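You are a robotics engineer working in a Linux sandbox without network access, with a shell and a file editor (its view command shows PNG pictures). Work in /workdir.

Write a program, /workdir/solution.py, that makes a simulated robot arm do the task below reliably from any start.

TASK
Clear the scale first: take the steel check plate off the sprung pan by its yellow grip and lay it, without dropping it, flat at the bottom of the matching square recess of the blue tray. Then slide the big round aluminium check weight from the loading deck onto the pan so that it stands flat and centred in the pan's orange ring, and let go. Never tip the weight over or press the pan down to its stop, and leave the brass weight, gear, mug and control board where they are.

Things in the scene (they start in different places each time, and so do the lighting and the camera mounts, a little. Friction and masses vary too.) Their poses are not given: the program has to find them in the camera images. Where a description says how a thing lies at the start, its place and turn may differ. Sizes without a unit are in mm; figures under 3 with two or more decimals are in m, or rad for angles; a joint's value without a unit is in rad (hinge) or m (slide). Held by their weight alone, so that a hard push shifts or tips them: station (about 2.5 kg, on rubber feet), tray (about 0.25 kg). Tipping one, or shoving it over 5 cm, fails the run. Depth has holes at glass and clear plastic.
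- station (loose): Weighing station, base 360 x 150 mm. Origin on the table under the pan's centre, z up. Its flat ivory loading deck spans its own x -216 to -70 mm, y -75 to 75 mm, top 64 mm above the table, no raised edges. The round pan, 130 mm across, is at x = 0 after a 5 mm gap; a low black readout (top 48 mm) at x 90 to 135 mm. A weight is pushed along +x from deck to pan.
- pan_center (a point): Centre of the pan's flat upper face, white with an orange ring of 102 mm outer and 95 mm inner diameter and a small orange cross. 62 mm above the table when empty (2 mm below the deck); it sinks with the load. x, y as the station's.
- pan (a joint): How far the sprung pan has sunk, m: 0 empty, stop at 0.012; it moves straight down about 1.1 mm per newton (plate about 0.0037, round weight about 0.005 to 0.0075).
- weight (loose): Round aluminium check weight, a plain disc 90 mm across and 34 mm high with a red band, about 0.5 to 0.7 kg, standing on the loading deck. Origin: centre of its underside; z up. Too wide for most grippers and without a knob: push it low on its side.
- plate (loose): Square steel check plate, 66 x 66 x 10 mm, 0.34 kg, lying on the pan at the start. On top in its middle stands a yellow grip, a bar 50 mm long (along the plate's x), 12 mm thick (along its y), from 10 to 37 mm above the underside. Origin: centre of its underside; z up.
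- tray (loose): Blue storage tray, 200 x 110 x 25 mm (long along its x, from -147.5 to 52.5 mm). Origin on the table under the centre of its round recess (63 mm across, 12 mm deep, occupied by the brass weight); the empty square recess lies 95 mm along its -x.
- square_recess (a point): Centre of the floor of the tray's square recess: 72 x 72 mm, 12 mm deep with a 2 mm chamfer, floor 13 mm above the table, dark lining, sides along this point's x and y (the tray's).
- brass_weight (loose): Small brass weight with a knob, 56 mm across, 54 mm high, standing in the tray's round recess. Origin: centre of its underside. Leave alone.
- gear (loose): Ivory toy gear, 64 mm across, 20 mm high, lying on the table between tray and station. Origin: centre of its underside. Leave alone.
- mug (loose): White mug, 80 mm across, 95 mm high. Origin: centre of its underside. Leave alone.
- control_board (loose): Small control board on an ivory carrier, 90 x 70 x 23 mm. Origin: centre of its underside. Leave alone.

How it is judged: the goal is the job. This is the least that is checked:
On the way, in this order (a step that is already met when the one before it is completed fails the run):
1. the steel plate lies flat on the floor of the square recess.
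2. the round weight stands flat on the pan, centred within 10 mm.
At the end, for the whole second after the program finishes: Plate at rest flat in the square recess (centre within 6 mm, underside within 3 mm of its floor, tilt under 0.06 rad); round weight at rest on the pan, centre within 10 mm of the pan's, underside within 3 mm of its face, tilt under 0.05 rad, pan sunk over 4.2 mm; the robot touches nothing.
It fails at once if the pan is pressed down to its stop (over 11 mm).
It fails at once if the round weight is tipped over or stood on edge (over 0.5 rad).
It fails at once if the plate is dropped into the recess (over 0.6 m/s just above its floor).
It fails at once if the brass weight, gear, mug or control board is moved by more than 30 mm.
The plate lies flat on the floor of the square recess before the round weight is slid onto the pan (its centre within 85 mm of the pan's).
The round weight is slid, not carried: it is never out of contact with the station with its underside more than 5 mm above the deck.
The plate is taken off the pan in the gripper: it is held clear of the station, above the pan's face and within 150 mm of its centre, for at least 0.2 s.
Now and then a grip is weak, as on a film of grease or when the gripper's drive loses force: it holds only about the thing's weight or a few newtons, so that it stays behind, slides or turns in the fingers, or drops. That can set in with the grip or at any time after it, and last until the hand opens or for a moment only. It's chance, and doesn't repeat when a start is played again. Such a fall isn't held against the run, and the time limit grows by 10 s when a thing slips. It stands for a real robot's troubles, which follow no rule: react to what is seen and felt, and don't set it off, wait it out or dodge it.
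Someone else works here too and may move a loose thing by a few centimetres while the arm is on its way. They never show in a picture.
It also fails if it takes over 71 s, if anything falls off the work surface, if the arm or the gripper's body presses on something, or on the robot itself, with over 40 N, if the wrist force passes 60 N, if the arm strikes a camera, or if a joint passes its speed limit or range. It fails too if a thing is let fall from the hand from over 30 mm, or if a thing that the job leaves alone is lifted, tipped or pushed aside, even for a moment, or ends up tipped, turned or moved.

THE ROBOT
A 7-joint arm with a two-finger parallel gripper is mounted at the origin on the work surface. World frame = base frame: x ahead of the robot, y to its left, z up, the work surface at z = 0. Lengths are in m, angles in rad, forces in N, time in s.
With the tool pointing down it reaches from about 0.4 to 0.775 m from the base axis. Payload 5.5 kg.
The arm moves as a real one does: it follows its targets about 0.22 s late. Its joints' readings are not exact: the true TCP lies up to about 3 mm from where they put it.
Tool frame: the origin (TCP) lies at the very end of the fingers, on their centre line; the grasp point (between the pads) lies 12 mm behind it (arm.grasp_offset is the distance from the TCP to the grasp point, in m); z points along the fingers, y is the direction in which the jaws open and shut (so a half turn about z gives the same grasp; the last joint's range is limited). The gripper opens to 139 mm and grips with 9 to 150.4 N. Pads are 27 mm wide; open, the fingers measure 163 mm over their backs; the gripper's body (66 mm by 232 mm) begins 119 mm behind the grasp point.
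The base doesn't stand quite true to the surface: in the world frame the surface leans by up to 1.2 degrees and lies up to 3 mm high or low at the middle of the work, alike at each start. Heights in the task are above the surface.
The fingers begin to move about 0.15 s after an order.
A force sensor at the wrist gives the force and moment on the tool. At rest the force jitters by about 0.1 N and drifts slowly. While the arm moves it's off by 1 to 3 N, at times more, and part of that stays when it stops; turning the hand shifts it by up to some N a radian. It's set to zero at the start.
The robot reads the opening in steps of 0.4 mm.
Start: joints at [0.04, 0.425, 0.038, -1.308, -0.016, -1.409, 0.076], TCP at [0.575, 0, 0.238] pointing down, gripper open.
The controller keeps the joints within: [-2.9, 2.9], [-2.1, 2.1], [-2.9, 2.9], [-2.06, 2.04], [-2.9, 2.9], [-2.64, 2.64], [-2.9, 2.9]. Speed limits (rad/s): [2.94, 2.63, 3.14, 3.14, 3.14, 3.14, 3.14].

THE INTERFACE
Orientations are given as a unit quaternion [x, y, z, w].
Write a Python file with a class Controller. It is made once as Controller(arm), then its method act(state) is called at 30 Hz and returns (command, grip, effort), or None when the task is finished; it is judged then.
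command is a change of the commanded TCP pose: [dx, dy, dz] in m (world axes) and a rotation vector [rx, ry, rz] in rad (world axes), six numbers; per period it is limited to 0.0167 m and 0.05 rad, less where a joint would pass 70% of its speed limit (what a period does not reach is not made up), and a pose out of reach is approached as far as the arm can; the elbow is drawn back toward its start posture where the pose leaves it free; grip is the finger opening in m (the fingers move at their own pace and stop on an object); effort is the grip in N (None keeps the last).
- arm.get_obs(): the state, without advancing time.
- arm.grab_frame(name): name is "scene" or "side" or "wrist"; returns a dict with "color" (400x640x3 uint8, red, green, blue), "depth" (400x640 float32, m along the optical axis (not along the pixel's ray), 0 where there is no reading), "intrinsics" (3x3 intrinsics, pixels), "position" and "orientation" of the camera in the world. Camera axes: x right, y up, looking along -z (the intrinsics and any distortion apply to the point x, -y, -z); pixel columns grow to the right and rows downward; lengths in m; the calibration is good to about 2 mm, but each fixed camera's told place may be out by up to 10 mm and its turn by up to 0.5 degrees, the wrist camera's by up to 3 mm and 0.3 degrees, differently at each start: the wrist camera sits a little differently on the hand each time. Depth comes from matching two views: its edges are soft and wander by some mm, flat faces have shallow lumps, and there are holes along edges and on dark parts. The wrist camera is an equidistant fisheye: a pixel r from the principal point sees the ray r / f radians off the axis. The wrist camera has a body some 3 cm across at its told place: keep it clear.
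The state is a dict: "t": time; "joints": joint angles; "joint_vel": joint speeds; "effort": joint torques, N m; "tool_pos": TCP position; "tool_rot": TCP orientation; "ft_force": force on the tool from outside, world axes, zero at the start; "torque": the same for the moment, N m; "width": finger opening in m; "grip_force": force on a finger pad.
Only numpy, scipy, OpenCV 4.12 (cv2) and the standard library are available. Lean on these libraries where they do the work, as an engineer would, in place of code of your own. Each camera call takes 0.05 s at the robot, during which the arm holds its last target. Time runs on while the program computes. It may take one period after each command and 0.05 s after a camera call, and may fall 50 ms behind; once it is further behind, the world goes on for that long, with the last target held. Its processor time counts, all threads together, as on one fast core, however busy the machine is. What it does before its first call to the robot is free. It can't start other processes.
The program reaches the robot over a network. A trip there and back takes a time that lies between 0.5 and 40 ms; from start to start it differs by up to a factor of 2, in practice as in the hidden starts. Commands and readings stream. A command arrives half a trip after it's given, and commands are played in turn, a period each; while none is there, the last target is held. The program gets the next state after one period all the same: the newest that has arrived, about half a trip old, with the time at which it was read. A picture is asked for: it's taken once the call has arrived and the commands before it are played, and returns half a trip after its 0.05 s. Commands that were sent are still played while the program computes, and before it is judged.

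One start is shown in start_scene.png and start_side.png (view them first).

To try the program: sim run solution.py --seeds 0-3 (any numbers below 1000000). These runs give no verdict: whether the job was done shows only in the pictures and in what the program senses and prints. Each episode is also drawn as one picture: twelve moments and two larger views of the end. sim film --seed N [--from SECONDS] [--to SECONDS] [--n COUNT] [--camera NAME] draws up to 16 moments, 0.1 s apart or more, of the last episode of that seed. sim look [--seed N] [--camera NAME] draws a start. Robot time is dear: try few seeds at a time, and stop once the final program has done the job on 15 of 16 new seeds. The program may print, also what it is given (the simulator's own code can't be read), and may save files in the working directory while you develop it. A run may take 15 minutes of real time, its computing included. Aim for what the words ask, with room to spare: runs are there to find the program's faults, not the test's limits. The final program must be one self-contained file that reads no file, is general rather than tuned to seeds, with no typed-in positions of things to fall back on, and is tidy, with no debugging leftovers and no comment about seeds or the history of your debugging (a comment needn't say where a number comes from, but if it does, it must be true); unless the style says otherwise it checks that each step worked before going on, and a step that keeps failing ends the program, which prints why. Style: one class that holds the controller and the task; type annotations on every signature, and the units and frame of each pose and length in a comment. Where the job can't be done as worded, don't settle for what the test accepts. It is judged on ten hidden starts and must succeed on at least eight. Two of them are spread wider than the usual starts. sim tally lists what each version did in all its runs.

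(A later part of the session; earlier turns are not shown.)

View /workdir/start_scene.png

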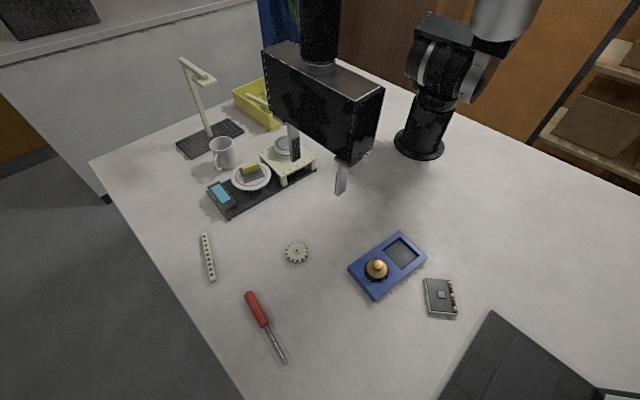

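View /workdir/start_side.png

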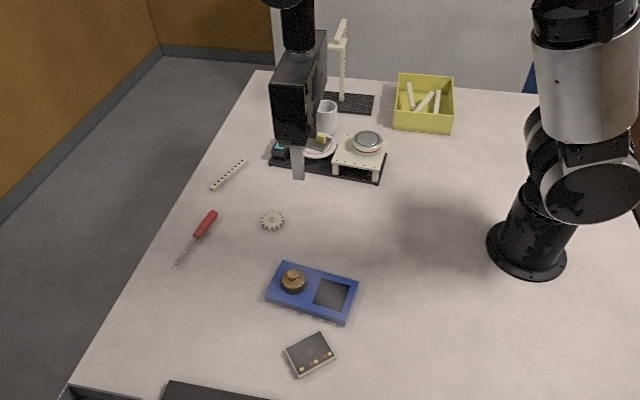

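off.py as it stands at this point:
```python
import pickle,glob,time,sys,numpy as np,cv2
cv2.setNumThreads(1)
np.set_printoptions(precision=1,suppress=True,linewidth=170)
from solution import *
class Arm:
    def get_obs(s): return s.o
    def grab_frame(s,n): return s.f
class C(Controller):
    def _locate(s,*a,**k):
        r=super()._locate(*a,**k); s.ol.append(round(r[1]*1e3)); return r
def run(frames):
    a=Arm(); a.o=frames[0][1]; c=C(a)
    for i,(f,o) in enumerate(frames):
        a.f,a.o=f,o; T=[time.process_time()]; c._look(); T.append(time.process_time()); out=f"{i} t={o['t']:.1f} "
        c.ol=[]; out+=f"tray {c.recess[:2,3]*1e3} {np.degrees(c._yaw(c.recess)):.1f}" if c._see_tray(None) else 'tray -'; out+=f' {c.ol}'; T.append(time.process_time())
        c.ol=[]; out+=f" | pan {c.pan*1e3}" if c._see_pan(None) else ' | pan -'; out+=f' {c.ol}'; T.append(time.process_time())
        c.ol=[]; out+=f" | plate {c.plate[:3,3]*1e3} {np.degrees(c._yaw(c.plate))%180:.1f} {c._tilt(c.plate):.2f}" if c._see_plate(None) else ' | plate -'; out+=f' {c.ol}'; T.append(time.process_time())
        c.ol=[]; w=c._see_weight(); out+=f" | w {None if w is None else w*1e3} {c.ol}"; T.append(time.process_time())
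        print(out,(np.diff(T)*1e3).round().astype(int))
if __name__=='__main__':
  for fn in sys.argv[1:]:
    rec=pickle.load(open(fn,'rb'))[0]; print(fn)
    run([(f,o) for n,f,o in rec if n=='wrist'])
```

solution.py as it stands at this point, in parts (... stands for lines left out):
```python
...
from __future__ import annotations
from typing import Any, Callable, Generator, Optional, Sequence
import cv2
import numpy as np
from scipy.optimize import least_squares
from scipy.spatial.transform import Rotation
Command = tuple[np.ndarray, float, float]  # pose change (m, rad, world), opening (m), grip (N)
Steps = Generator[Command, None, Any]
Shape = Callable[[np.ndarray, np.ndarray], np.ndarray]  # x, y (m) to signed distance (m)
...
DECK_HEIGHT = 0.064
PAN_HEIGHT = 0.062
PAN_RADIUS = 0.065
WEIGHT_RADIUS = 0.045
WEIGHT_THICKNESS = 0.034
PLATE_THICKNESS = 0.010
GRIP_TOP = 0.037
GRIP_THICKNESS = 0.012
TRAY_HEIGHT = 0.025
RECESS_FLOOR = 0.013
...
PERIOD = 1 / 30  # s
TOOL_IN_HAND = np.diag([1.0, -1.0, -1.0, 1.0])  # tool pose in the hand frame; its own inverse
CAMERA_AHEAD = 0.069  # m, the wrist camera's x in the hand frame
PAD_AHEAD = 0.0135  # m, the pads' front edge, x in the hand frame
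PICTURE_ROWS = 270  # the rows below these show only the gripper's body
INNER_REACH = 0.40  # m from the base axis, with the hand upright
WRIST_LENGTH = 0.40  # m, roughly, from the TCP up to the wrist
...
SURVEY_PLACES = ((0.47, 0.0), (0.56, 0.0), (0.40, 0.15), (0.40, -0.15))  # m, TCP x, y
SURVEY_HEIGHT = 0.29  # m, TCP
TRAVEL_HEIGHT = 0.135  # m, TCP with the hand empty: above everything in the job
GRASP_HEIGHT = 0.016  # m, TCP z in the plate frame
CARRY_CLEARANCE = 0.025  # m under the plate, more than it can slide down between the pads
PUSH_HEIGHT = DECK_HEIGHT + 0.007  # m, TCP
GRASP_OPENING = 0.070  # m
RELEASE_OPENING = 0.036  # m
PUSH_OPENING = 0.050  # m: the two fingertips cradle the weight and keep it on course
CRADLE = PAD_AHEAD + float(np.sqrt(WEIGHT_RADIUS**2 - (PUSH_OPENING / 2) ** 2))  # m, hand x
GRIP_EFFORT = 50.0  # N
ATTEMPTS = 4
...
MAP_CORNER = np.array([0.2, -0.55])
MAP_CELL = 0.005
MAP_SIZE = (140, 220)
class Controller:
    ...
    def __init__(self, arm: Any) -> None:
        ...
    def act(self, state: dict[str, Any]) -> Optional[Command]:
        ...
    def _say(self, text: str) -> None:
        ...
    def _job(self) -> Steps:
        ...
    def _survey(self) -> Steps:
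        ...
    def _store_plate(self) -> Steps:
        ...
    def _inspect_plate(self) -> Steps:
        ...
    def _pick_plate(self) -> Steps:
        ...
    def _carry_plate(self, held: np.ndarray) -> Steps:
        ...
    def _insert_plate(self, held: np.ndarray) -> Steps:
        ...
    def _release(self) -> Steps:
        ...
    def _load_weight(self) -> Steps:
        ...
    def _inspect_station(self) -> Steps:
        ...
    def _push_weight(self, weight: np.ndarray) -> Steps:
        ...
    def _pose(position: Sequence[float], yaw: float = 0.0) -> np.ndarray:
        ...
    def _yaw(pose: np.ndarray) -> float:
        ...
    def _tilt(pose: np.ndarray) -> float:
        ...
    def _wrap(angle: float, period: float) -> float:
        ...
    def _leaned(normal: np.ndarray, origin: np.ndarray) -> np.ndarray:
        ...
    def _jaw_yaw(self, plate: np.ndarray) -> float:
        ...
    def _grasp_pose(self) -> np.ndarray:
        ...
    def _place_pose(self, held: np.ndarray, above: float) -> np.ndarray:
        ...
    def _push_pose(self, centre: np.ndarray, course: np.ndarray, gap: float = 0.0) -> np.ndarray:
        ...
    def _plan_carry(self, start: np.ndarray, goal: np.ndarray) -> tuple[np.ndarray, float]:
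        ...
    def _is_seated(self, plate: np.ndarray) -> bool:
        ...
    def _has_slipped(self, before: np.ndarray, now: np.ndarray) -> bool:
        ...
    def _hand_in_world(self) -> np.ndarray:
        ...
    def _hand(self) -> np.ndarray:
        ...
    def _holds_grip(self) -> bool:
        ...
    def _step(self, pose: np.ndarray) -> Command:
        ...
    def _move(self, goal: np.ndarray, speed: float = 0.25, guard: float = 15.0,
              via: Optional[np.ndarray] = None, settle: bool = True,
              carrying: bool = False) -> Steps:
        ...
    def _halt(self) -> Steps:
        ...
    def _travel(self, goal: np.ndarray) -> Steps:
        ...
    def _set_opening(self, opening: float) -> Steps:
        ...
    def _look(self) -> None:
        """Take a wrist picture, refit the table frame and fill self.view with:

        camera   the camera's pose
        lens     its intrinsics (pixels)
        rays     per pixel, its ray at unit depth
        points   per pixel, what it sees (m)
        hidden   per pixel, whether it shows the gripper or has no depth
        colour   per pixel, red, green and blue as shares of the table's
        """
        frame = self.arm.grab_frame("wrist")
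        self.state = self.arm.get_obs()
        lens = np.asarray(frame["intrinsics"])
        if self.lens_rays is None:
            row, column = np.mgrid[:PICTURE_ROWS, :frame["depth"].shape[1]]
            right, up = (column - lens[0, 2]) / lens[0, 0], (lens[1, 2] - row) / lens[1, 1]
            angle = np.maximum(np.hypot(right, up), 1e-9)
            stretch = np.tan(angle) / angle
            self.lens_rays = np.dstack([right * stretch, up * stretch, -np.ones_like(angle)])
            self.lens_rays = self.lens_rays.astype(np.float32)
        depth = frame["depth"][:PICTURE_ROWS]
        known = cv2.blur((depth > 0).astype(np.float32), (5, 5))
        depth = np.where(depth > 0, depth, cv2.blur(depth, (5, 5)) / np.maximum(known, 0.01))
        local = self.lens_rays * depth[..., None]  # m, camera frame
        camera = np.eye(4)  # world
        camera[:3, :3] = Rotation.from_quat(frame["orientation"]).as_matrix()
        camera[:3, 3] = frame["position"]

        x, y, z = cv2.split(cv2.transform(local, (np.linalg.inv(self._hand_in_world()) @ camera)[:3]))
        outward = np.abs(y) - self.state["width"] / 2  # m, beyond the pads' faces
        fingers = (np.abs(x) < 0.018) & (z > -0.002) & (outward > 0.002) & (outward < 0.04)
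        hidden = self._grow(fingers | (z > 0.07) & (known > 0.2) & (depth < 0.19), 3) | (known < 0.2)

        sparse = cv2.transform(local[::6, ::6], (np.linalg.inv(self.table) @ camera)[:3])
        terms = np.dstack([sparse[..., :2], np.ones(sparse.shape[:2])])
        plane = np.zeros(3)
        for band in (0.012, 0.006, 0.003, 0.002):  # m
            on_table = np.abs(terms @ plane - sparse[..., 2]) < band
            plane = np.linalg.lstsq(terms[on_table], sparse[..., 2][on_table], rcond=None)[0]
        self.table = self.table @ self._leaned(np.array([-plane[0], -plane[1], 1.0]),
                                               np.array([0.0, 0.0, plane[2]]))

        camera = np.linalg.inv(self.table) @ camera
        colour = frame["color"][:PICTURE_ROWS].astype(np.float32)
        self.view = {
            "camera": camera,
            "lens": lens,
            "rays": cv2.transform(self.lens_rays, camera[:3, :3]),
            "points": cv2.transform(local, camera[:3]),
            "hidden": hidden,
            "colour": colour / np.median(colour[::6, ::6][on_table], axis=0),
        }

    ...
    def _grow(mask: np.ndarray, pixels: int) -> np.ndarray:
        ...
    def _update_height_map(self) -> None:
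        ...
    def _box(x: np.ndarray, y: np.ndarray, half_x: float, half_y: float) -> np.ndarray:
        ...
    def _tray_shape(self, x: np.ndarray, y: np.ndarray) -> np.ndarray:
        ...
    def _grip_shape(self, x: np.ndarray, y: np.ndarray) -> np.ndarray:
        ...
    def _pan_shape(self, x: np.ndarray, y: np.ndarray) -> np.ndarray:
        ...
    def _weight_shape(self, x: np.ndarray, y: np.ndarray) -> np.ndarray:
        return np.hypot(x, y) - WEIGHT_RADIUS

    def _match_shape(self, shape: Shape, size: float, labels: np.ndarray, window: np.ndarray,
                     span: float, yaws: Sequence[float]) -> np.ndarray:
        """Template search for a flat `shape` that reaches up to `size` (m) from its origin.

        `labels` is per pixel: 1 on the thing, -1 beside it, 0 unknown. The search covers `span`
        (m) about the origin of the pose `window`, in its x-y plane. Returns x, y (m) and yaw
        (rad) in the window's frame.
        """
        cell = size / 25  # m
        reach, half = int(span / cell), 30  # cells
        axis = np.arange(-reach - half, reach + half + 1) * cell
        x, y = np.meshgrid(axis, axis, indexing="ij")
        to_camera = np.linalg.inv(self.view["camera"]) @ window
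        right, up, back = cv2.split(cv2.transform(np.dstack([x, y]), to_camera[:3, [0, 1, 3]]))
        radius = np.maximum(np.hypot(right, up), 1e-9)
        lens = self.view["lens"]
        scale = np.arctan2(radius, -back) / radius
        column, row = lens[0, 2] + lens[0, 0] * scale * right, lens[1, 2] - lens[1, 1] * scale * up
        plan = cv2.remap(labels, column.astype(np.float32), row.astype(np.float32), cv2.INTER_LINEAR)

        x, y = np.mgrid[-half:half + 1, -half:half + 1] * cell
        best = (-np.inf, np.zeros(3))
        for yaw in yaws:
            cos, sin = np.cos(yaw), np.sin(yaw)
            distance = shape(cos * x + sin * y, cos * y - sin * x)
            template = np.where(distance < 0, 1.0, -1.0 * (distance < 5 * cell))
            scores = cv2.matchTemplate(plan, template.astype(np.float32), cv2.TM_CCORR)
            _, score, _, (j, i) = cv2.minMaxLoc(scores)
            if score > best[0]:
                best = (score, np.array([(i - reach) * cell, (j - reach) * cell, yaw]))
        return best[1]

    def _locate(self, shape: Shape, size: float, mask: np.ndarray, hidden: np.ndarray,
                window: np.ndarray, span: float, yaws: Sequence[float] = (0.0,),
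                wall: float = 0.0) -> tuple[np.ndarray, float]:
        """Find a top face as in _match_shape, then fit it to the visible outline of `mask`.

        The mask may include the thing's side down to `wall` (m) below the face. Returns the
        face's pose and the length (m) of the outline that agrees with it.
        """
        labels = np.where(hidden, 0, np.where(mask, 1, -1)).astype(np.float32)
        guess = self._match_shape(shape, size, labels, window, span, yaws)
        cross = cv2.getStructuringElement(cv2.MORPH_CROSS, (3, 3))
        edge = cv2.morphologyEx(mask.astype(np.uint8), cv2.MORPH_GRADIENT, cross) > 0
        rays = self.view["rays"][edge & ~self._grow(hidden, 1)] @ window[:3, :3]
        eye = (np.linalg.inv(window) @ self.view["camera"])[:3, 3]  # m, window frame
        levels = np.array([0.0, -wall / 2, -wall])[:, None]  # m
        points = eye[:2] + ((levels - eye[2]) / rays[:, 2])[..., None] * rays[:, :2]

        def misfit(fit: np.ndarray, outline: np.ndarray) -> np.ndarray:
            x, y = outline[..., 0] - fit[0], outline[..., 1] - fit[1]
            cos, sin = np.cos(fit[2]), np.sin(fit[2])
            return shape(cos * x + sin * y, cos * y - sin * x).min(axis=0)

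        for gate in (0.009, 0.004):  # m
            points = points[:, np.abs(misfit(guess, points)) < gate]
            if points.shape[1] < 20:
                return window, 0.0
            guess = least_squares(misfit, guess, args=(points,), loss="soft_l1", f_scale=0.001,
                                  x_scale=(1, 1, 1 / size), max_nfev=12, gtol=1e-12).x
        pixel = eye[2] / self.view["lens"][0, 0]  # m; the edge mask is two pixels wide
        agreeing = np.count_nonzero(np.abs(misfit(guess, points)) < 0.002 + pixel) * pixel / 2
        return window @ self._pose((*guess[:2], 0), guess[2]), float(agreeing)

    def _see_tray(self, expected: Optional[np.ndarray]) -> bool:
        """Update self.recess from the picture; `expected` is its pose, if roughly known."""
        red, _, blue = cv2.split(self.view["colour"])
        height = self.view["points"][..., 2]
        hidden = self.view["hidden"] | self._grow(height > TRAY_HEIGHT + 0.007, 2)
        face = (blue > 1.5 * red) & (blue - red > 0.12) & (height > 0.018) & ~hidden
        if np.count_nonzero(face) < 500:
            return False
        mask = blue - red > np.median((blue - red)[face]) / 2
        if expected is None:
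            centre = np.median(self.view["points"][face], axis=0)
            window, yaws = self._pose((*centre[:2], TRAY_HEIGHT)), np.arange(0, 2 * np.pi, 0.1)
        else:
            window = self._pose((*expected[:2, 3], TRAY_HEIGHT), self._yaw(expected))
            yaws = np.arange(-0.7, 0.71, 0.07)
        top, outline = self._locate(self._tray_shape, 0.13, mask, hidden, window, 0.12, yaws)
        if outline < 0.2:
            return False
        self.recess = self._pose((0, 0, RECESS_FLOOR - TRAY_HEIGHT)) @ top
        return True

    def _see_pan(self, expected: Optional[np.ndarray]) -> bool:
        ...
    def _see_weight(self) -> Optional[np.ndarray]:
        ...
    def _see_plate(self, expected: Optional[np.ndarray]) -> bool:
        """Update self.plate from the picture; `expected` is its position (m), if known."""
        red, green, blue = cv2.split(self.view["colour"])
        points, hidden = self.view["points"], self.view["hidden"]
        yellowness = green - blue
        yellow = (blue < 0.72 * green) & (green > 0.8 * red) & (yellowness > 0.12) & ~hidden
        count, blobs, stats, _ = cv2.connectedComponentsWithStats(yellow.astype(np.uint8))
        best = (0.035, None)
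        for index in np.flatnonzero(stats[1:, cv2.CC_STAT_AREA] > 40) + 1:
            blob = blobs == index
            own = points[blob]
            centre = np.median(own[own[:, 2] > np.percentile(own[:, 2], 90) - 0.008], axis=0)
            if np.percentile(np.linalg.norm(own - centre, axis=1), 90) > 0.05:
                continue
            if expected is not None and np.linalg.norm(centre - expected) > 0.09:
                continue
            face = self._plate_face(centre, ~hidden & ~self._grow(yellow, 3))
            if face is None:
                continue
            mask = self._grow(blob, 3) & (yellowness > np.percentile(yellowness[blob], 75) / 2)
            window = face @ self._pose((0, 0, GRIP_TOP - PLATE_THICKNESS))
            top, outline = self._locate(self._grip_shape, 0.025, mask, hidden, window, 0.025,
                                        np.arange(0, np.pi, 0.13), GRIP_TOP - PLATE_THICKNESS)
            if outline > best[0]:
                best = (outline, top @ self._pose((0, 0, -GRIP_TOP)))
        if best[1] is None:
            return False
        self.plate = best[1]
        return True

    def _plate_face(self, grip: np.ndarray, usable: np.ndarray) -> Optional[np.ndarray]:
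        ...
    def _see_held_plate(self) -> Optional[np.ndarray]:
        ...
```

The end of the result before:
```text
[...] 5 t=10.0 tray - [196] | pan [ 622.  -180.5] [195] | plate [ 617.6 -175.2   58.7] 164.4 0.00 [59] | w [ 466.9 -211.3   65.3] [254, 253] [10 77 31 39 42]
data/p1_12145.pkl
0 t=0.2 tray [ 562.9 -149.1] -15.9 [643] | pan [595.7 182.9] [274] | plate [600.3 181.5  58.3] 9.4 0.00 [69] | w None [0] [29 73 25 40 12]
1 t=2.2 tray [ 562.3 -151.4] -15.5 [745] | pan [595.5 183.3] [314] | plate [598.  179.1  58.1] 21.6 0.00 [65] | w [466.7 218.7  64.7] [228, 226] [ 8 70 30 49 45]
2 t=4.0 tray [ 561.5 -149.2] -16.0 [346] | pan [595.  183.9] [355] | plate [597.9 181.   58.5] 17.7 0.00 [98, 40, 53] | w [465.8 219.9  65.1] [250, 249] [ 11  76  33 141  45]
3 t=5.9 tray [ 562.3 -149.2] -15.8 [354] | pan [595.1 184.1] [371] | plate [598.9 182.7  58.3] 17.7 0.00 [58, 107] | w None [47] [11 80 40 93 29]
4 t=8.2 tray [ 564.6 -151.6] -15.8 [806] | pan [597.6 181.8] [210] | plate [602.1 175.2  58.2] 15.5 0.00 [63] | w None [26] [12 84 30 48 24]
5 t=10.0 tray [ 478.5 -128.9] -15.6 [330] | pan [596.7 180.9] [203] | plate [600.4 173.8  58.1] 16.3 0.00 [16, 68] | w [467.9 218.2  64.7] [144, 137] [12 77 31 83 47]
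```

```bash
cd /workdir; cat > dbg.py <<'E'
from off import *
ims=[]
class D(Controller):
    def _locate(s,shape,size,mask,hidden,window,*a,**k):
        r=super()._locate(shape,size,mask,hidden,window,*a,**k)
        im=(s.view['colour'][...,::-1]*150).clip(0,255).astype(np.uint8); im[hidden,2]=255
        e=cv2.morphologyEx(mask.astype(np.uint8),cv2.MORPH_GRADIENT,np.ones((2,2),np.uint8))>0; im[e]=(0,255,0)
        T=r[0]; rays=s.view['rays']@T[:3,:3]; eye=(np.linalg.inv(T)@s.view['camera'])[:3,3]; P=eye[:2]-(eye[2]/rays[...,2])[...,None]*rays[...,:2]
        im[abs(shape(P[...,0],P[...,1]))<0.0005]=(255,0,255)
        cv2.putText(im,str(np.round(r[1:],3)),(5,260),0,0.6,(255,255,255)); ims.append(im); return r
def show(fn,i,what):
    rec=[(f,o) for n,f,o in pickle.load(open(fn,'rb'))[0] if n=='wrist']; a=Arm(); a.f,a.o=rec[i]; c=D(a); c._look()
    if what=='weight': c._see_pan(None); c._see_weight()
    else: getattr(c,'_see_'+what)(None)
    return c
def save(n=3):
    while len(ims)%n: ims.append(ims[0]*0)
    cv2.imwrite('m.png',np.vstack([np.hstack(ims[i:i+n]) for i in range(0,len(ims),n)]))
if __name__=='__main__':
    p=sorted(glob.glob('data/p*'))
    show(p[1],5,'tray'); show(p[0],4,'tray'); show(p[1],2,'plate'); show(p[0],1,'plate');show(p[0],2,'plate'); show(p[1],1,'plate'); save()
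E
python3 dbg.py
```

View /workdir/m.png

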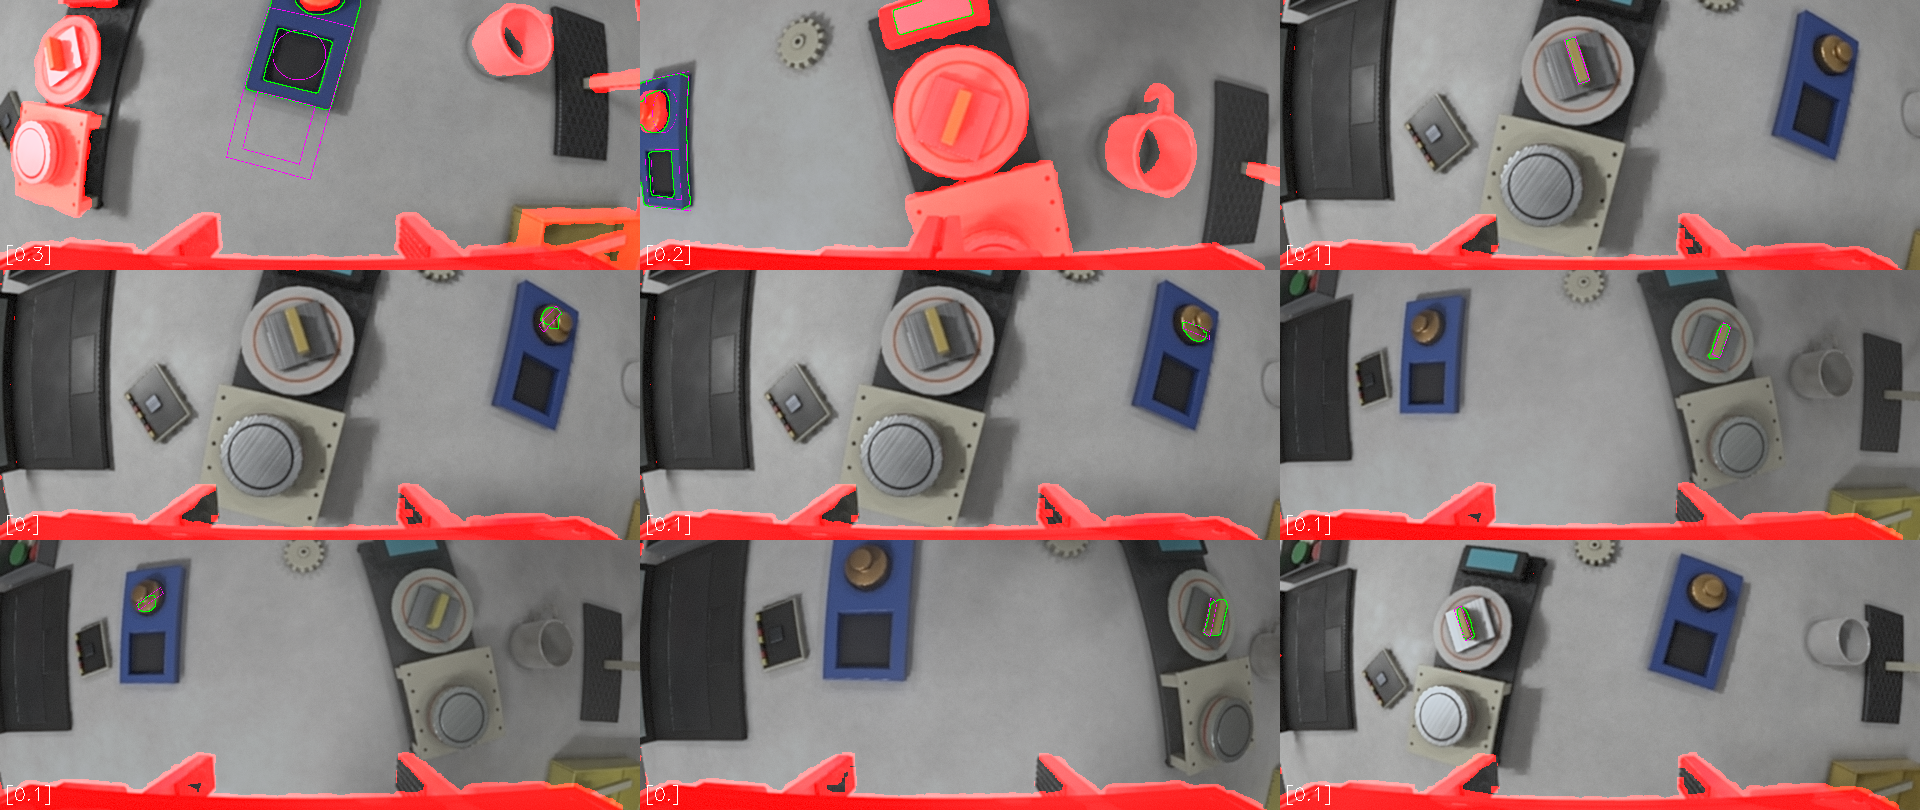

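```bash
cd /workdir; python3 - <<'E'
s=open('solution.py').read()
def rep(a,b):
    global s
    assert s.count(a)==1,a
    s=s.replace(a,b)
rep('''        `labels` is per pixel: 1 on the thing, -1 beside it, 0 unknown. The search covers `span`
        (m) about the origin of the pose `window`, in its x-y plane. Returns x, y (m) and yaw
        (rad) in the window's frame.''','''        `labels` has two values per pixel: whether it is on the thing, and whether it is beside
        it. The search covers `span` (m) about the origin of the pose `window`, in its x-y plane.
        Returns x, y (m) and yaw (rad) in the window's frame.''')
rep('''            template = np.where(distance < 0, 1.0, -1.0 * (distance < 5 * cell))
''','''            inside, border = 1.0 * (distance < 0), 1.0 * ((distance > 0) & (distance < 5 * cell))
            template = np.dstack([inside - border, -inside])
''')
rep("labels = np.where(hidden, 0, np.where(mask, 1, -1)).astype(np.float32)","labels = np.dstack([mask & ~hidden, ~mask & ~hidden]).astype(np.float32)")
rep("~hidden & ~self._grow(yellow, 3))","~hidden & ~self._grow(yellow, 3) & (blue < 1.5 * red))")
rep('''(outward > 0.002) & (outward < 0.04)
''','''(outward < 0.04)
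        fingers &= outward > (0.002 if self._holds_grip() else -0.003)
''')
rep("if outline < 0.2:","if outline < (0.4 if expected is None else 0.2):")
open('solution.py','w').write(s)
E
cat > devtail.py <<'E'

import pickle, time, os
_Base=Controller
class _Arm:
    def __init__(s,a): s.a=a; s.rec=[]
    def get_obs(s): return s.a.get_obs()
    def grab_frame(s,n):
        f=s.a.grab_frame(n); s.rec.append((n,f,s.a.get_obs())); return f
class Controller(_Base):
    def __init__(s,arm):
        super().__init__(_Arm(arm)); s.log=[]; s.txt=[]; s.name='data/r%d.pkl'%(time.time()*1000%1e9); print(s.name)
    def n(s,t): s.txt.append(f"{s.state['t']:5.2f} #{len(s.arm.rec)-1} {t}")
    def _say(s,t): s.n('SAY '+t); super()._say(t)
    def dump(s): pickle.dump((s.arm.rec,s.log,s.txt),open(s.name,'wb'))
    def act(s,st):
        try: r=super().act(st)
        except Exception: s.dump(); raise
        s.log.append((dict(st),s.target[:3,3].copy()))
        if r is None or len(s.log)%300==0: s.dump()
        return r
    def f(s,T): return f"{np.round(T[:3,3]*1e3,1)} yaw {np.degrees(s._yaw(T)):.1f} tilt {s._tilt(T):.3f}"
    def _see_tray(s,e):
        r=super()._see_tray(e); s.n(f"tray {r} {s.f(s.recess)}"); return r
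    def _see_plate(s,e):
        r=super()._see_plate(e); s.n(f"plate {r} {s.f(s.plate)}"); return r
    def _see_pan(s,e):
        r=super()._see_pan(e); s.n(f"pan {r} {np.round(s.pan*1e3,1)}"); return r
    def _see_weight(s):
        r=super()._see_weight(); s.n(f"weight {r if r is None else np.round(r*1e3,1)}"); return r
    def _see_held_plate(s):
        r=super()._see_held_plate(); s.n(f"held {r if r is None else s.f(r)} w {s.state['width']:.4f} gf {s.state['grip_force']:.1f}"); return r
    def _move(s,goal,*a,**k):
        t=s.state['t']; f0=np.array(s.state['ft_force']); i=len(s.log)
        r=yield from super()._move(goal,*a,**k)
        df=max([np.linalg.norm(l[0]['ft_force']-f0) for l in s.log[i:]])
        s.n(f"  move {r} {s.state['t']-t:.2f}s to {s.f(goal)} err {np.round((s._hand()-goal)[:3,3]*1e3,1)} dF {df:.1f}"); return r
E
cat > go.sh <<'E'
#!/bin/bash
cd /workdir; cat solution.py ${2:-devtail.py} > dev.py; sim run dev.py --seeds $1
E
cat > txt.py <<'E'
import pickle,sys
for f in sys.argv[1:]: print(f); print('\n'.join(pickle.load(open(f,'rb'))[2]))
E
chmod +x go.sh; OMP_NUM_THREADS=1 python3 off.py data/p* && ./go.sh 1-2 && python3 txt.py data/r*
```

```text
data/p0_11834.pkl
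0 t=0.2 tray [566.7 278.7] -3.1 [594] | pan [ 621.3 -179.4] [326] | plate [ 613.8 -177.    58.6] 161.3 0.00 [78] | w None [18] [ 36 122  75  72  39]
1 t=2.1 tray [566.1 278.6] -3.2 [626] | pan [ 620.7 -179.7] [338] | plate [ 614.2 -178.1   58.6] 159.3 0.00 [99] | w [ 465.  -210.8   65.2] [231, 229] [ 13 142  59  84  60]
2 t=4.0 tray [566.3 280. ] -3.1 [710] | pan [ 620.8 -178.7] [254] | plate [ 610.  -157.9   58.4] 162.1 0.00 [42] | w [ 465.6 -210.8   65.3] [166, 160] [ 11 139  65  71  55]
3 t=5.9 tray [566.5 280.1] -3.1 [858] | pan [ 620.9 -179. ] [232] | plate [ 613.5 -179.3   58.3] 164.3 0.00 [73] | w None [46] [ 10 136  61  68  32]
4 t=8.1 tray - [230] | pan [ 622.6 -180. ] [366] | plate [ 615.5 -176.2   58.7] 160.1 0.00 [106] | w None [56] [ 11 131  63  72  34]
5 t=10.0 tray - [196] | pan [ 622.  -180.5] [195] | plate [ 617.6 -175.2   58.7] 164.4 0.00 [59] | w [ 466.9 -211.3   65.3] [254, 253] [ 11 134  61  67  55]
data/p1_12145.pkl
0 t=0.2 tray [ 562.9 -149.1] -15.9 [643] | pan [595.7 182.9] [274] | plate [600.4 181.4  58.3] 9.6 0.00 [69] | w None [24] [ 27 140  66  76  32]
1 t=2.2 tray [ 562.3 -151.4] -15.5 [745] | pan [595.5 183.2] [314] | plate [598.  179.1  58.1] 21.6 0.00 [65] | w [466.7 218.7  64.7] [228, 226] [ 11 146  66  84  65]
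2 t=4.0 tray - [346] | pan [595.  183.9] [355] | plate [597.9 181.   58.5] 17.7 0.00 [98] | w [465.8 220.   64.7] [250, 249] [ 13 131  62  86  51]
3 t=5.9 tray - [399] | pan [595.1 184.1] [371] | plate [598.9 182.7  58.3] 17.7 0.00 [107] | w None [44] [ 10 138  70  82  36]
4 t=8.2 tray [ 564.6 -151.6] -15.8 [806] | pan [597.6 181.8] [210] | plate [602.1 175.2  58.2] 15.5 0.00 [63] | w None [26] [ 12 139  62  72  31]
5 t=10.0 tray [ 564.4 -152.9] -15.6 [632] | pan [596.7 180.9] [203] | plate [600.4 173.8  58.1] 16.3 0.00 [68] | w [467.9 218.2  64.7] [144, 137] [ 11 142  67  72  61]
seed 1: ran (43.08 s, 0.72 s of it while the program computed)
  peaks (forces smoothed over 0.04 s; joint_speed as a share of its limit): {'wrist_N': 14.46, 'joint_speed': 0.22}
  printed:
    data/r214322581.pkl
     17.4 s  the plate lies in the recess
     27.1 s  the weight is stuck
     29.6 s  weight 52.6 mm off centre, pan sunk -1.9 mm
     41.7 s  giving up: cannot find the pan and the weight
seed 2: ran (31.74 s, 0.7 s of it while the program computed)
  peaks (forces smoothed over 0.04 s; joint_speed as a share of its limit): {'wrist_N': 3.72, 'joint_speed': 0.18}
  printed:
    data/r214322584.pkl
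      8.1 s  the plate slipped as it was lifted
     13.2 s  the plate slipped as it was lifted
     18.4 s  the plate slipped as it was lifted
     23.5 s  the plate slipped as it was lifted
     28.7 s  the plate slipped as it was lifted
     30.3 s  giving up: the plate would not go into the recess
seed 1 drawn, picture: /workdir/pics/film_4_1.png
seed 2 drawn, picture: /workdir/pics/film_4_2.png
2 run
data/r214322581.pkl
 1.33 #-1   move True 1.33s to [470.   0. 290.] yaw 0.0 tilt 0.000 err [ 0.3 -0.2 -0.7] dF 2.2
 1.38 #0 tray True [566.2 278.9  13. ] yaw -3.3 tilt 0.000
 1.38 #0 pan True [ 621.5 -179.7]
 1.38 #0 plate True [ 614.  -178.1   58.5] yaw 159.5 tilt 0.000
 3.99 #0   move True 2.61s to [ 581.7 -166.   135. ] yaw -20.5 tilt 0.000 err [-0.1 -0.1 -0.5] dF 2.9
 4.05 #1 plate True [ 616.5 -175.    58.6] yaw 159.9 tilt 0.000
 5.58 #1   move True 1.53s to [ 616.5 -175.   110.6] yaw -20.1 tilt 0.000 err [ 0.  -0.1  0.1] dF 2.3
 5.63 #2 plate True [ 616.3 -175.3   58.7] yaw 160.2 tilt 0.000
 6.83 #2   move True 1.20s to [ 616.3 -175.3   74.7] yaw -19.8 tilt 0.000 err [ 0.1 -0.1  0.6] dF 1.3
 6.88 #3 plate True [ 613.1 -174.    58.7] yaw 159.8 tilt 0.000
 7.44 #4 plate True [ 615.4 -172.1   58.5] yaw 159.5 tilt 0.000
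 7.44 #4 held [ -2.    2.8 -16. ] yaw 0.0 tilt 0.001 w 0.0117 gf 50.0
 8.22 #4   move True 0.78s to [ 616.3 -175.5   90.5] yaw -19.8 tilt 0.001 err [-0.  -0.  -0.6] dF 4.5
 8.28 #5 plate True [ 615.9 -172.4   73.8] yaw 159.6 tilt 0.000
 8.28 #5 held [ -1.4   2.8 -16.1] yaw 0.0 tilt 0.001 w 0.0117 gf 50.0
 8.34 #5   move True 0.07s to [ 616.2 -175.5  103.2] yaw -19.8 tilt 0.001 err [ -0.1   0.  -13.2] dF 0.2
11.68 #5   move True 3.33s to [567.4 276.  103.2] yaw -3.3 tilt 0.001 err [ 0.  -0.1  0. ] dF 3.0
11.73 #6 plate True [565.2 278.5  88.8] yaw 176.8 tilt 0.000
11.73 #6 held [ -2.3   2.6 -15.9] yaw -0.0 tilt 0.001 w 0.0117 gf 50.0
11.73 #6 tray True [566.2 278.9  13. ] yaw -3.3 tilt 0.000
13.03 #6   move True 1.30s to [568.3 276.2  50.9] yaw -3.3 tilt 0.001 err [ 0.1 -0.1  0.5] dF 1.9
13.08 #7 plate True [565.2 279.   35.4] yaw 176.4 tilt 0.000
13.08 #7 held [ -3.3   2.8 -15.8] yaw 0.0 tilt 0.001 w 0.0117 gf 50.0
13.08 #7 tray True [566.2 278.9  13. ] yaw -3.3 tilt 0.000
14.19 #7   move True 1.11s to [569.3 276.   32.8] yaw -3.3 tilt 0.001 err [-0.2 -0.   0.6] dF 1.1
15.46 #7   move False 1.27s to [569.3 276.   24.8] yaw -3.3 tilt 0.001 err [-0.  -0.1  4.2] dF 18.6
15.51 #8 plate True [565.3 278.9  13.2] yaw -3.7 tilt 0.000
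15.51 #8 held [ -4.2   2.8 -15.8] yaw 0.0 tilt 0.002 w 0.0117 gf 50.0
16.27 #8   move True 0.27s to [569.6 275.8  63.9] yaw -3.3 tilt 0.002 err [ -1.6  -1.1 -26.5] dF 2.7
17.31 #8   move True 1.03s to [530.9 281.1 135. ] yaw -3.7 tilt 0.000 err [ 0.  -0.6 -1.9] dF 4.6
17.37 #9 plate True [568.8 277.7  13. ] yaw -3.3 tilt 0.000
17.37 #9 tray True [566.2 278.9  13. ] yaw -3.3 tilt 0.000
17.37 #9 SAY the plate lies in the recess
20.61 #9   move True 3.24s to [ 501.5 -179.7  190. ] yaw 0.0 tilt 0.000 err [-0.1 -0.   0. ] dF 3.0
20.66 #10 pan True [ 623.  -179.9]
20.66 #10 weight [ 466.6 -210.7   65.1]
21.39 #10   move True 0.73s to [ 404.9 -222.9  135. ] yaw 11.2 tilt 0.000 err [20.7  8.3 12.3] dF 2.4
22.09 #10   move True 0.70s to [ 404.9 -222.9  110. ] yaw 11.2 tilt 0.000 err [0.4 0.  0.7] dF 2.3
22.14 #11 pan False [ 623.  -179.9]
22.14 #11 weight [ 466.8 -212.6   65.2]
23.31 #11   move True 1.17s to [ 404.9 -222.9   71. ] yaw 11.2 tilt 0.000 err [ 0.1 -0.2  0.7] dF 1.5
23.37 #12 weight [ 467.  -212.6   65.2]
25.50 #12   move True 2.13s to [ 485.1 -208.8   71. ] yaw 11.9 tilt 0.000 err [-0.6 -0.3  0. ] dF 10.8
25.55 #13 pan True [ 623.5 -181. ]
25.55 #13 weight [ 529.4 -197.9   65.2]
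27.15 #13   move False 1.60s to [ 540.1 -200.1   71. ] yaw 11.9 tilt 0.000 err [-14.8  -2.4  -0.7] dF 12.7
27.15 #13 SAY the weight is stuck
27.68 #13   move True 0.53s to [ 517.4 -204.1   70.3] yaw 11.9 tilt 0.003 err [0.7 0.1 0.2] dF 1.4
28.15 #13   move True 0.47s to [ 518.1 -204.   135. ] yaw 11.9 tilt 0.003 err [  0.1  -0.7 -26. ] dF 2.9
29.58 #13   move True 1.43s to [ 503.5 -181.   190. ] yaw 0.0 tilt 0.000 err [ 0.6 -0.1  0.3] dF 3.2
29.64 #14 pan True [ 622.9 -179.8]
29.64 #14 weight [ 571.4 -190.    63.9]
29.64 #14 SAY weight 52.6 mm off centre, pan sunk -1.9 mm
30.74 #14   move True 1.10s to [ 509.7 -202.3  110. ] yaw 11.2 tilt 0.000 err [0.4 0.1 1.2] dF 2.2
30.79 #15 pan True [ 623.2 -180.9]
30.79 #15 weight [ 571.7 -191.4   64. ]
31.96 #15   move True 1.17s to [ 509.7 -202.3   71. ] yaw 11.2 tilt 0.000 err [ 0.2 -0.2  0.7] dF 1.4
32.01 #16 weight [ 571.5 -191.5   64. ]
33.08 #16   move True 1.07s to [ 534.1 -199.    71. ] yaw 11.4 tilt 0.000 err [-0.7 -0.  -0.1] dF 3.5
33.13 #17 pan True [ 622.9 -181. ]
33.13 #17 weight [ 579.1 -187.9   63.2]
35.65 #17   move True 2.52s to [ 566.1 -194.5   71. ] yaw 11.4 tilt 0.000 err [-0.5 -0.1 -0.1] dF 1.8
35.70 #18 pan True [ 621.5 -181.3]
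35.70 #18 weight [ 610.5 -183.7   56.5]
36.66 #18   move True 0.96s to [ 577.1 -192.1   71. ] yaw 11.4 tilt 0.000 err [-0.5 -0.1 -0.1] dF 0.8
36.71 #19 pan True [ 622.2 -181.2]
36.71 #19 weight [ 621.4 -181.4   56.6]
37.42 #19   move True 0.72s to [ 568.8 -193.8   70.9] yaw 11.4 tilt 0.000 err [0.6 0.2 0.2] dF 2.3
37.89 #19   move True 0.47s to [ 569.4 -193.6  135. ] yaw 11.5 tilt 0.000 err [  0.2  -0.5 -25.7] dF 2.7
39.12 #19   move True 1.23s to [ 502.2 -181.2  190. ] yaw 0.0 tilt 0.000 err [ 0.   0.1 -0.4] dF 4.8
39.18 #20 pan False [ 622.2 -181.2]
40.28 #20   move True 1.10s to [ 462.2 -181.2  280. ] yaw 0.0 tilt 0.000 err [-0.2 -0.4 -1.5] dF 2.9
40.33 #21 pan False [ 622.2 -181.2]
41.63 #21   move True 1.30s to [ 562.2 -181.2  280. ] yaw 0.0 tilt 0.000 err [-0.2 -0.1  0.4] dF 2.8
41.68 #22 pan False [ 622.2 -181.2]
41.68 #22 SAY giving up: cannot find the pan and the weight
data/r214322584.pkl
 1.33 #-1   move True 1.33s to [470.   0. 290.] yaw 0.0 tilt 0.000 err [ 0.3 -0.2 -0.7] dF 2.8
 1.38 #0 tray True [ 562.7 -151.1   13. ] yaw -15.4 tilt 0.000
 1.38 #0 pan True [596.1 183. ]
 1.38 #0 plate True [599.9 177.6  58.4] yaw 15.8 tilt 0.000
 3.98 #0   move True 2.60s to [566.7 168.2 135. ] yaw 15.8 tilt 0.000 err [ 0.1 -0.1  0. ] dF 3.4
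 4.04 #1 plate True [599.5 181.5  58.2] yaw 17.4 tilt 0.000
 5.49 #1   move True 1.45s to [599.5 181.5 110.2] yaw 17.4 tilt 0.000 err [ 0.1 -0.1  0.1] dF 2.5
 5.54 #2 plate True [602.9 182.7  58.2] yaw 17.4 tilt 0.000
 6.71 #2   move True 1.17s to [602.9 182.7  74.2] yaw 17.4 tilt 0.000 err [-0.  -0.1  0.7] dF 1.3
 6.77 #3 plate True [595.8 180.5  58.2] yaw 18.1 tilt 0.000
 7.32 #4 plate False [595.8 180.5  58.2] yaw 18.1 tilt 0.000
 7.32 #4 held None w 0.0117 gf 50.0
 8.05 #4   move True 0.73s to [602.5 182.5  90.2] yaw 17.4 tilt 0.000 err [ 0.  -0.  -0.5] dF 4.6
 8.11 #5 plate False [595.8 180.5  58.2] yaw 18.1 tilt 0.000
 8.11 #5 held None w 0.0117 gf 50.0
 8.11 #5 SAY the plate slipped as it was lifted
 8.88 #5   move True 0.27s to [602.6 182.4 125.2] yaw 17.4 tilt 0.001 err [ -1.   -0.8 -25.1] dF 1.9
 9.68 #5   move True 0.80s to [563.  169.8 135. ] yaw 18.1 tilt 0.000 err [ 0.3 -0.  -1.1] dF 3.7
 9.72 #6 plate True [600.1 180.8  58.3] yaw 17.4 tilt 0.000
 9.72 #6 tray False [ 562.7 -151.1   13. ] yaw -15.4 tilt 0.000
10.60 #6   move True 0.88s to [600.1 180.8 110.3] yaw 17.4 tilt 0.000 err [-0.3 -0.2  0.8] dF 3.3
10.65 #7 plate True [603.  182.2  58.3] yaw 16.8 tilt 0.000
11.82 #7   move True 1.17s to [603.  182.2  74.3] yaw 16.8 tilt 0.000 err [-0.  -0.1  0.7] dF 1.5
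11.88 #8 plate True [596.2 180.2  58.3] yaw 17.4 tilt 0.000
12.43 #9 plate False [596.2 180.2  58.3] yaw 17.4 tilt 0.000
12.43 #9 held None w 0.0117 gf 49.9
13.16 #9   move True 0.73s to [603.  182.1  90.5] yaw 16.8 tilt 0.000 err [-0.2  0.4 -0.6] dF 4.0
13.22 #10 plate False [596.2 180.2  58.3] yaw 17.4 tilt 0.000
13.22 #10 held None w 0.0117 gf 49.9
13.22 #10 SAY the plate slipped as it was lifted
13.98 #10   move True 0.27s to [603.2 182.  125.6] yaw 16.7 tilt 0.000 err [ -1.   -0.2 -25. ] dF 1.8
14.82 #10   move True 0.83s to [563.3 169.9 135. ] yaw 17.4 tilt 0.000 err [ 0.1 -0.2 -1.2] dF 4.1
14.87 #11 plate True [600.4 180.5  58.3] yaw 17.0 tilt 0.000
14.87 #11 tray False [ 562.7 -151.1   13. ] yaw -15.4 tilt 0.000
15.78 #11   move True 0.91s to [600.4 180.5 110.3] yaw 17.0 tilt 0.000 err [ 0.  -0.   0.9] dF 3.3
15.82 #12 plate True [603.7 182.1  58.3] yaw 16.2 tilt 0.000
16.99 #12   move True 1.17s to [603.7 182.1  74.3] yaw 16.2 tilt 0.000 err [-0.  -0.2  0.7] dF 1.3
17.05 #13 plate True [596.4 180.   58.3] yaw 16.9 tilt 0.000
17.60 #14 plate False [596.4 180.   58.3] yaw 16.9 tilt 0.000
17.60 #14 held None w 0.0117 gf 50.0
18.33 #14   move True 0.73s to [603.7 182.   90.5] yaw 16.2 tilt 0.000 err [-0.1  0.2 -0.6] dF 4.1
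18.39 #15 plate False [596.4 180.   58.3] yaw 16.9 tilt 0.000
18.39 #15 held None w 0.0117 gf 50.0
18.39 #15 SAY the plate slipped as it was lifted
19.16 #15   move True 0.27s to [603.9 182.  125.6] yaw 16.2 tilt 0.001 err [ -1.   -0.3 -25. ] dF 3.2
19.96 #15   move True 0.80s to [563.4 170.  135. ] yaw 16.9 tilt 0.000 err [ 0.3 -0.1 -1.2] dF 3.4
20.01 #16 plate True [600.6 180.2  58.2] yaw 16.5 tilt 0.000
20.01 #16 tray False [ 562.7 -151.1   13. ] yaw -15.4 tilt 0.000
20.88 #16   move True 0.87s to [600.6 180.2 110.2] yaw 16.5 tilt 0.000 err [-0.3 -0.2  0.7] dF 2.8
20.93 #17 plate True [604.2 181.7  58.3] yaw 15.6 tilt 0.000
22.10 #17   move True 1.17s to [604.2 181.7  74.3] yaw 15.6 tilt 0.000 err [-0.  -0.2  0.7] dF 1.4
22.15 #18 plate True [596.8 179.7  58.3] yaw 15.9 tilt 0.000
22.70 #19 plate False [596.8 179.7  58.3] yaw 15.9 tilt 0.000
22.70 #19 held None w 0.0117 gf 50.0
23.47 #19   move True 0.77s to [604.2 181.6  90.5] yaw 15.6 tilt 0.000 err [-0.1  0.  -0.6] dF 4.3
23.52 #20 plate False [596.8 179.7  58.3] yaw 15.9 tilt 0.000
23.52 #20 held None w 0.0117 gf 50.0
23.52 #20 SAY the plate slipped as it was lifted
24.29 #20   move True 0.27s to [604.5 181.6 125.7] yaw 15.6 tilt 0.001 err [ -1.1  -0.3 -25. ] dF 2.6
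25.09 #20   move True 0.80s to [563.7 170.3 135. ] yaw 15.9 tilt 0.000 err [ 0.3 -0.1 -1.2] dF 4.7
25.14 #21 plate True [601.  179.8  58.3] yaw 15.6 tilt 0.000
25.14 #21 tray False [ 562.7 -151.1   13. ] yaw -15.4 tilt 0.000
26.07 #21   move True 0.93s to [601.  179.8 110.3] yaw 15.6 tilt 0.000 err [-0.1 -0.   0.9] dF 3.8
26.13 #22 plate True [604.4 181.2  58.2] yaw 15.0 tilt 0.000
27.30 #22   move True 1.17s to [604.4 181.2  74.2] yaw 15.0 tilt 0.000 err [-0.  -0.2  0.7] dF 1.2
27.35 #23 plate True [596.9 179.2  58.3] yaw 15.6 tilt 0.000
27.90 #24 plate False [596.9 179.2  58.3] yaw 15.6 tilt 0.000
27.90 #24 held None w 0.0117 gf 49.9
28.63 #24   move True 0.73s to [604.4 181.1  90.5] yaw 15.0 tilt 0.000 err [-0.1  0.2 -0.6] dF 3.9
28.69 #25 plate False [596.9 179.2  58.3] yaw 15.6 tilt 0.000
28.69 #25 held None w 0.0117 gf 49.9
28.69 #25 SAY the plate slipped as it was lifted
29.46 #25   move True 0.27s to [604.6 181.1 125.6] yaw 15.0 tilt 0.001 err [ -1.   -0.3 -25. ] dF 1.9
30.26 #25   move True 0.80s to [563.7 169.9 135. ] yaw 15.6 tilt 0.000 err [ 0.3 -0.2 -1.2] dF 3.4
30.31 #26 plate True [601.5 179.3  58.3] yaw 15.1 tilt 0.000
30.31 #26 tray False [ 562.7 -151.1   13. ] yaw -15.4 tilt 0.000
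30.31 #26 SAY giving up: the plate would not go into the recess
```

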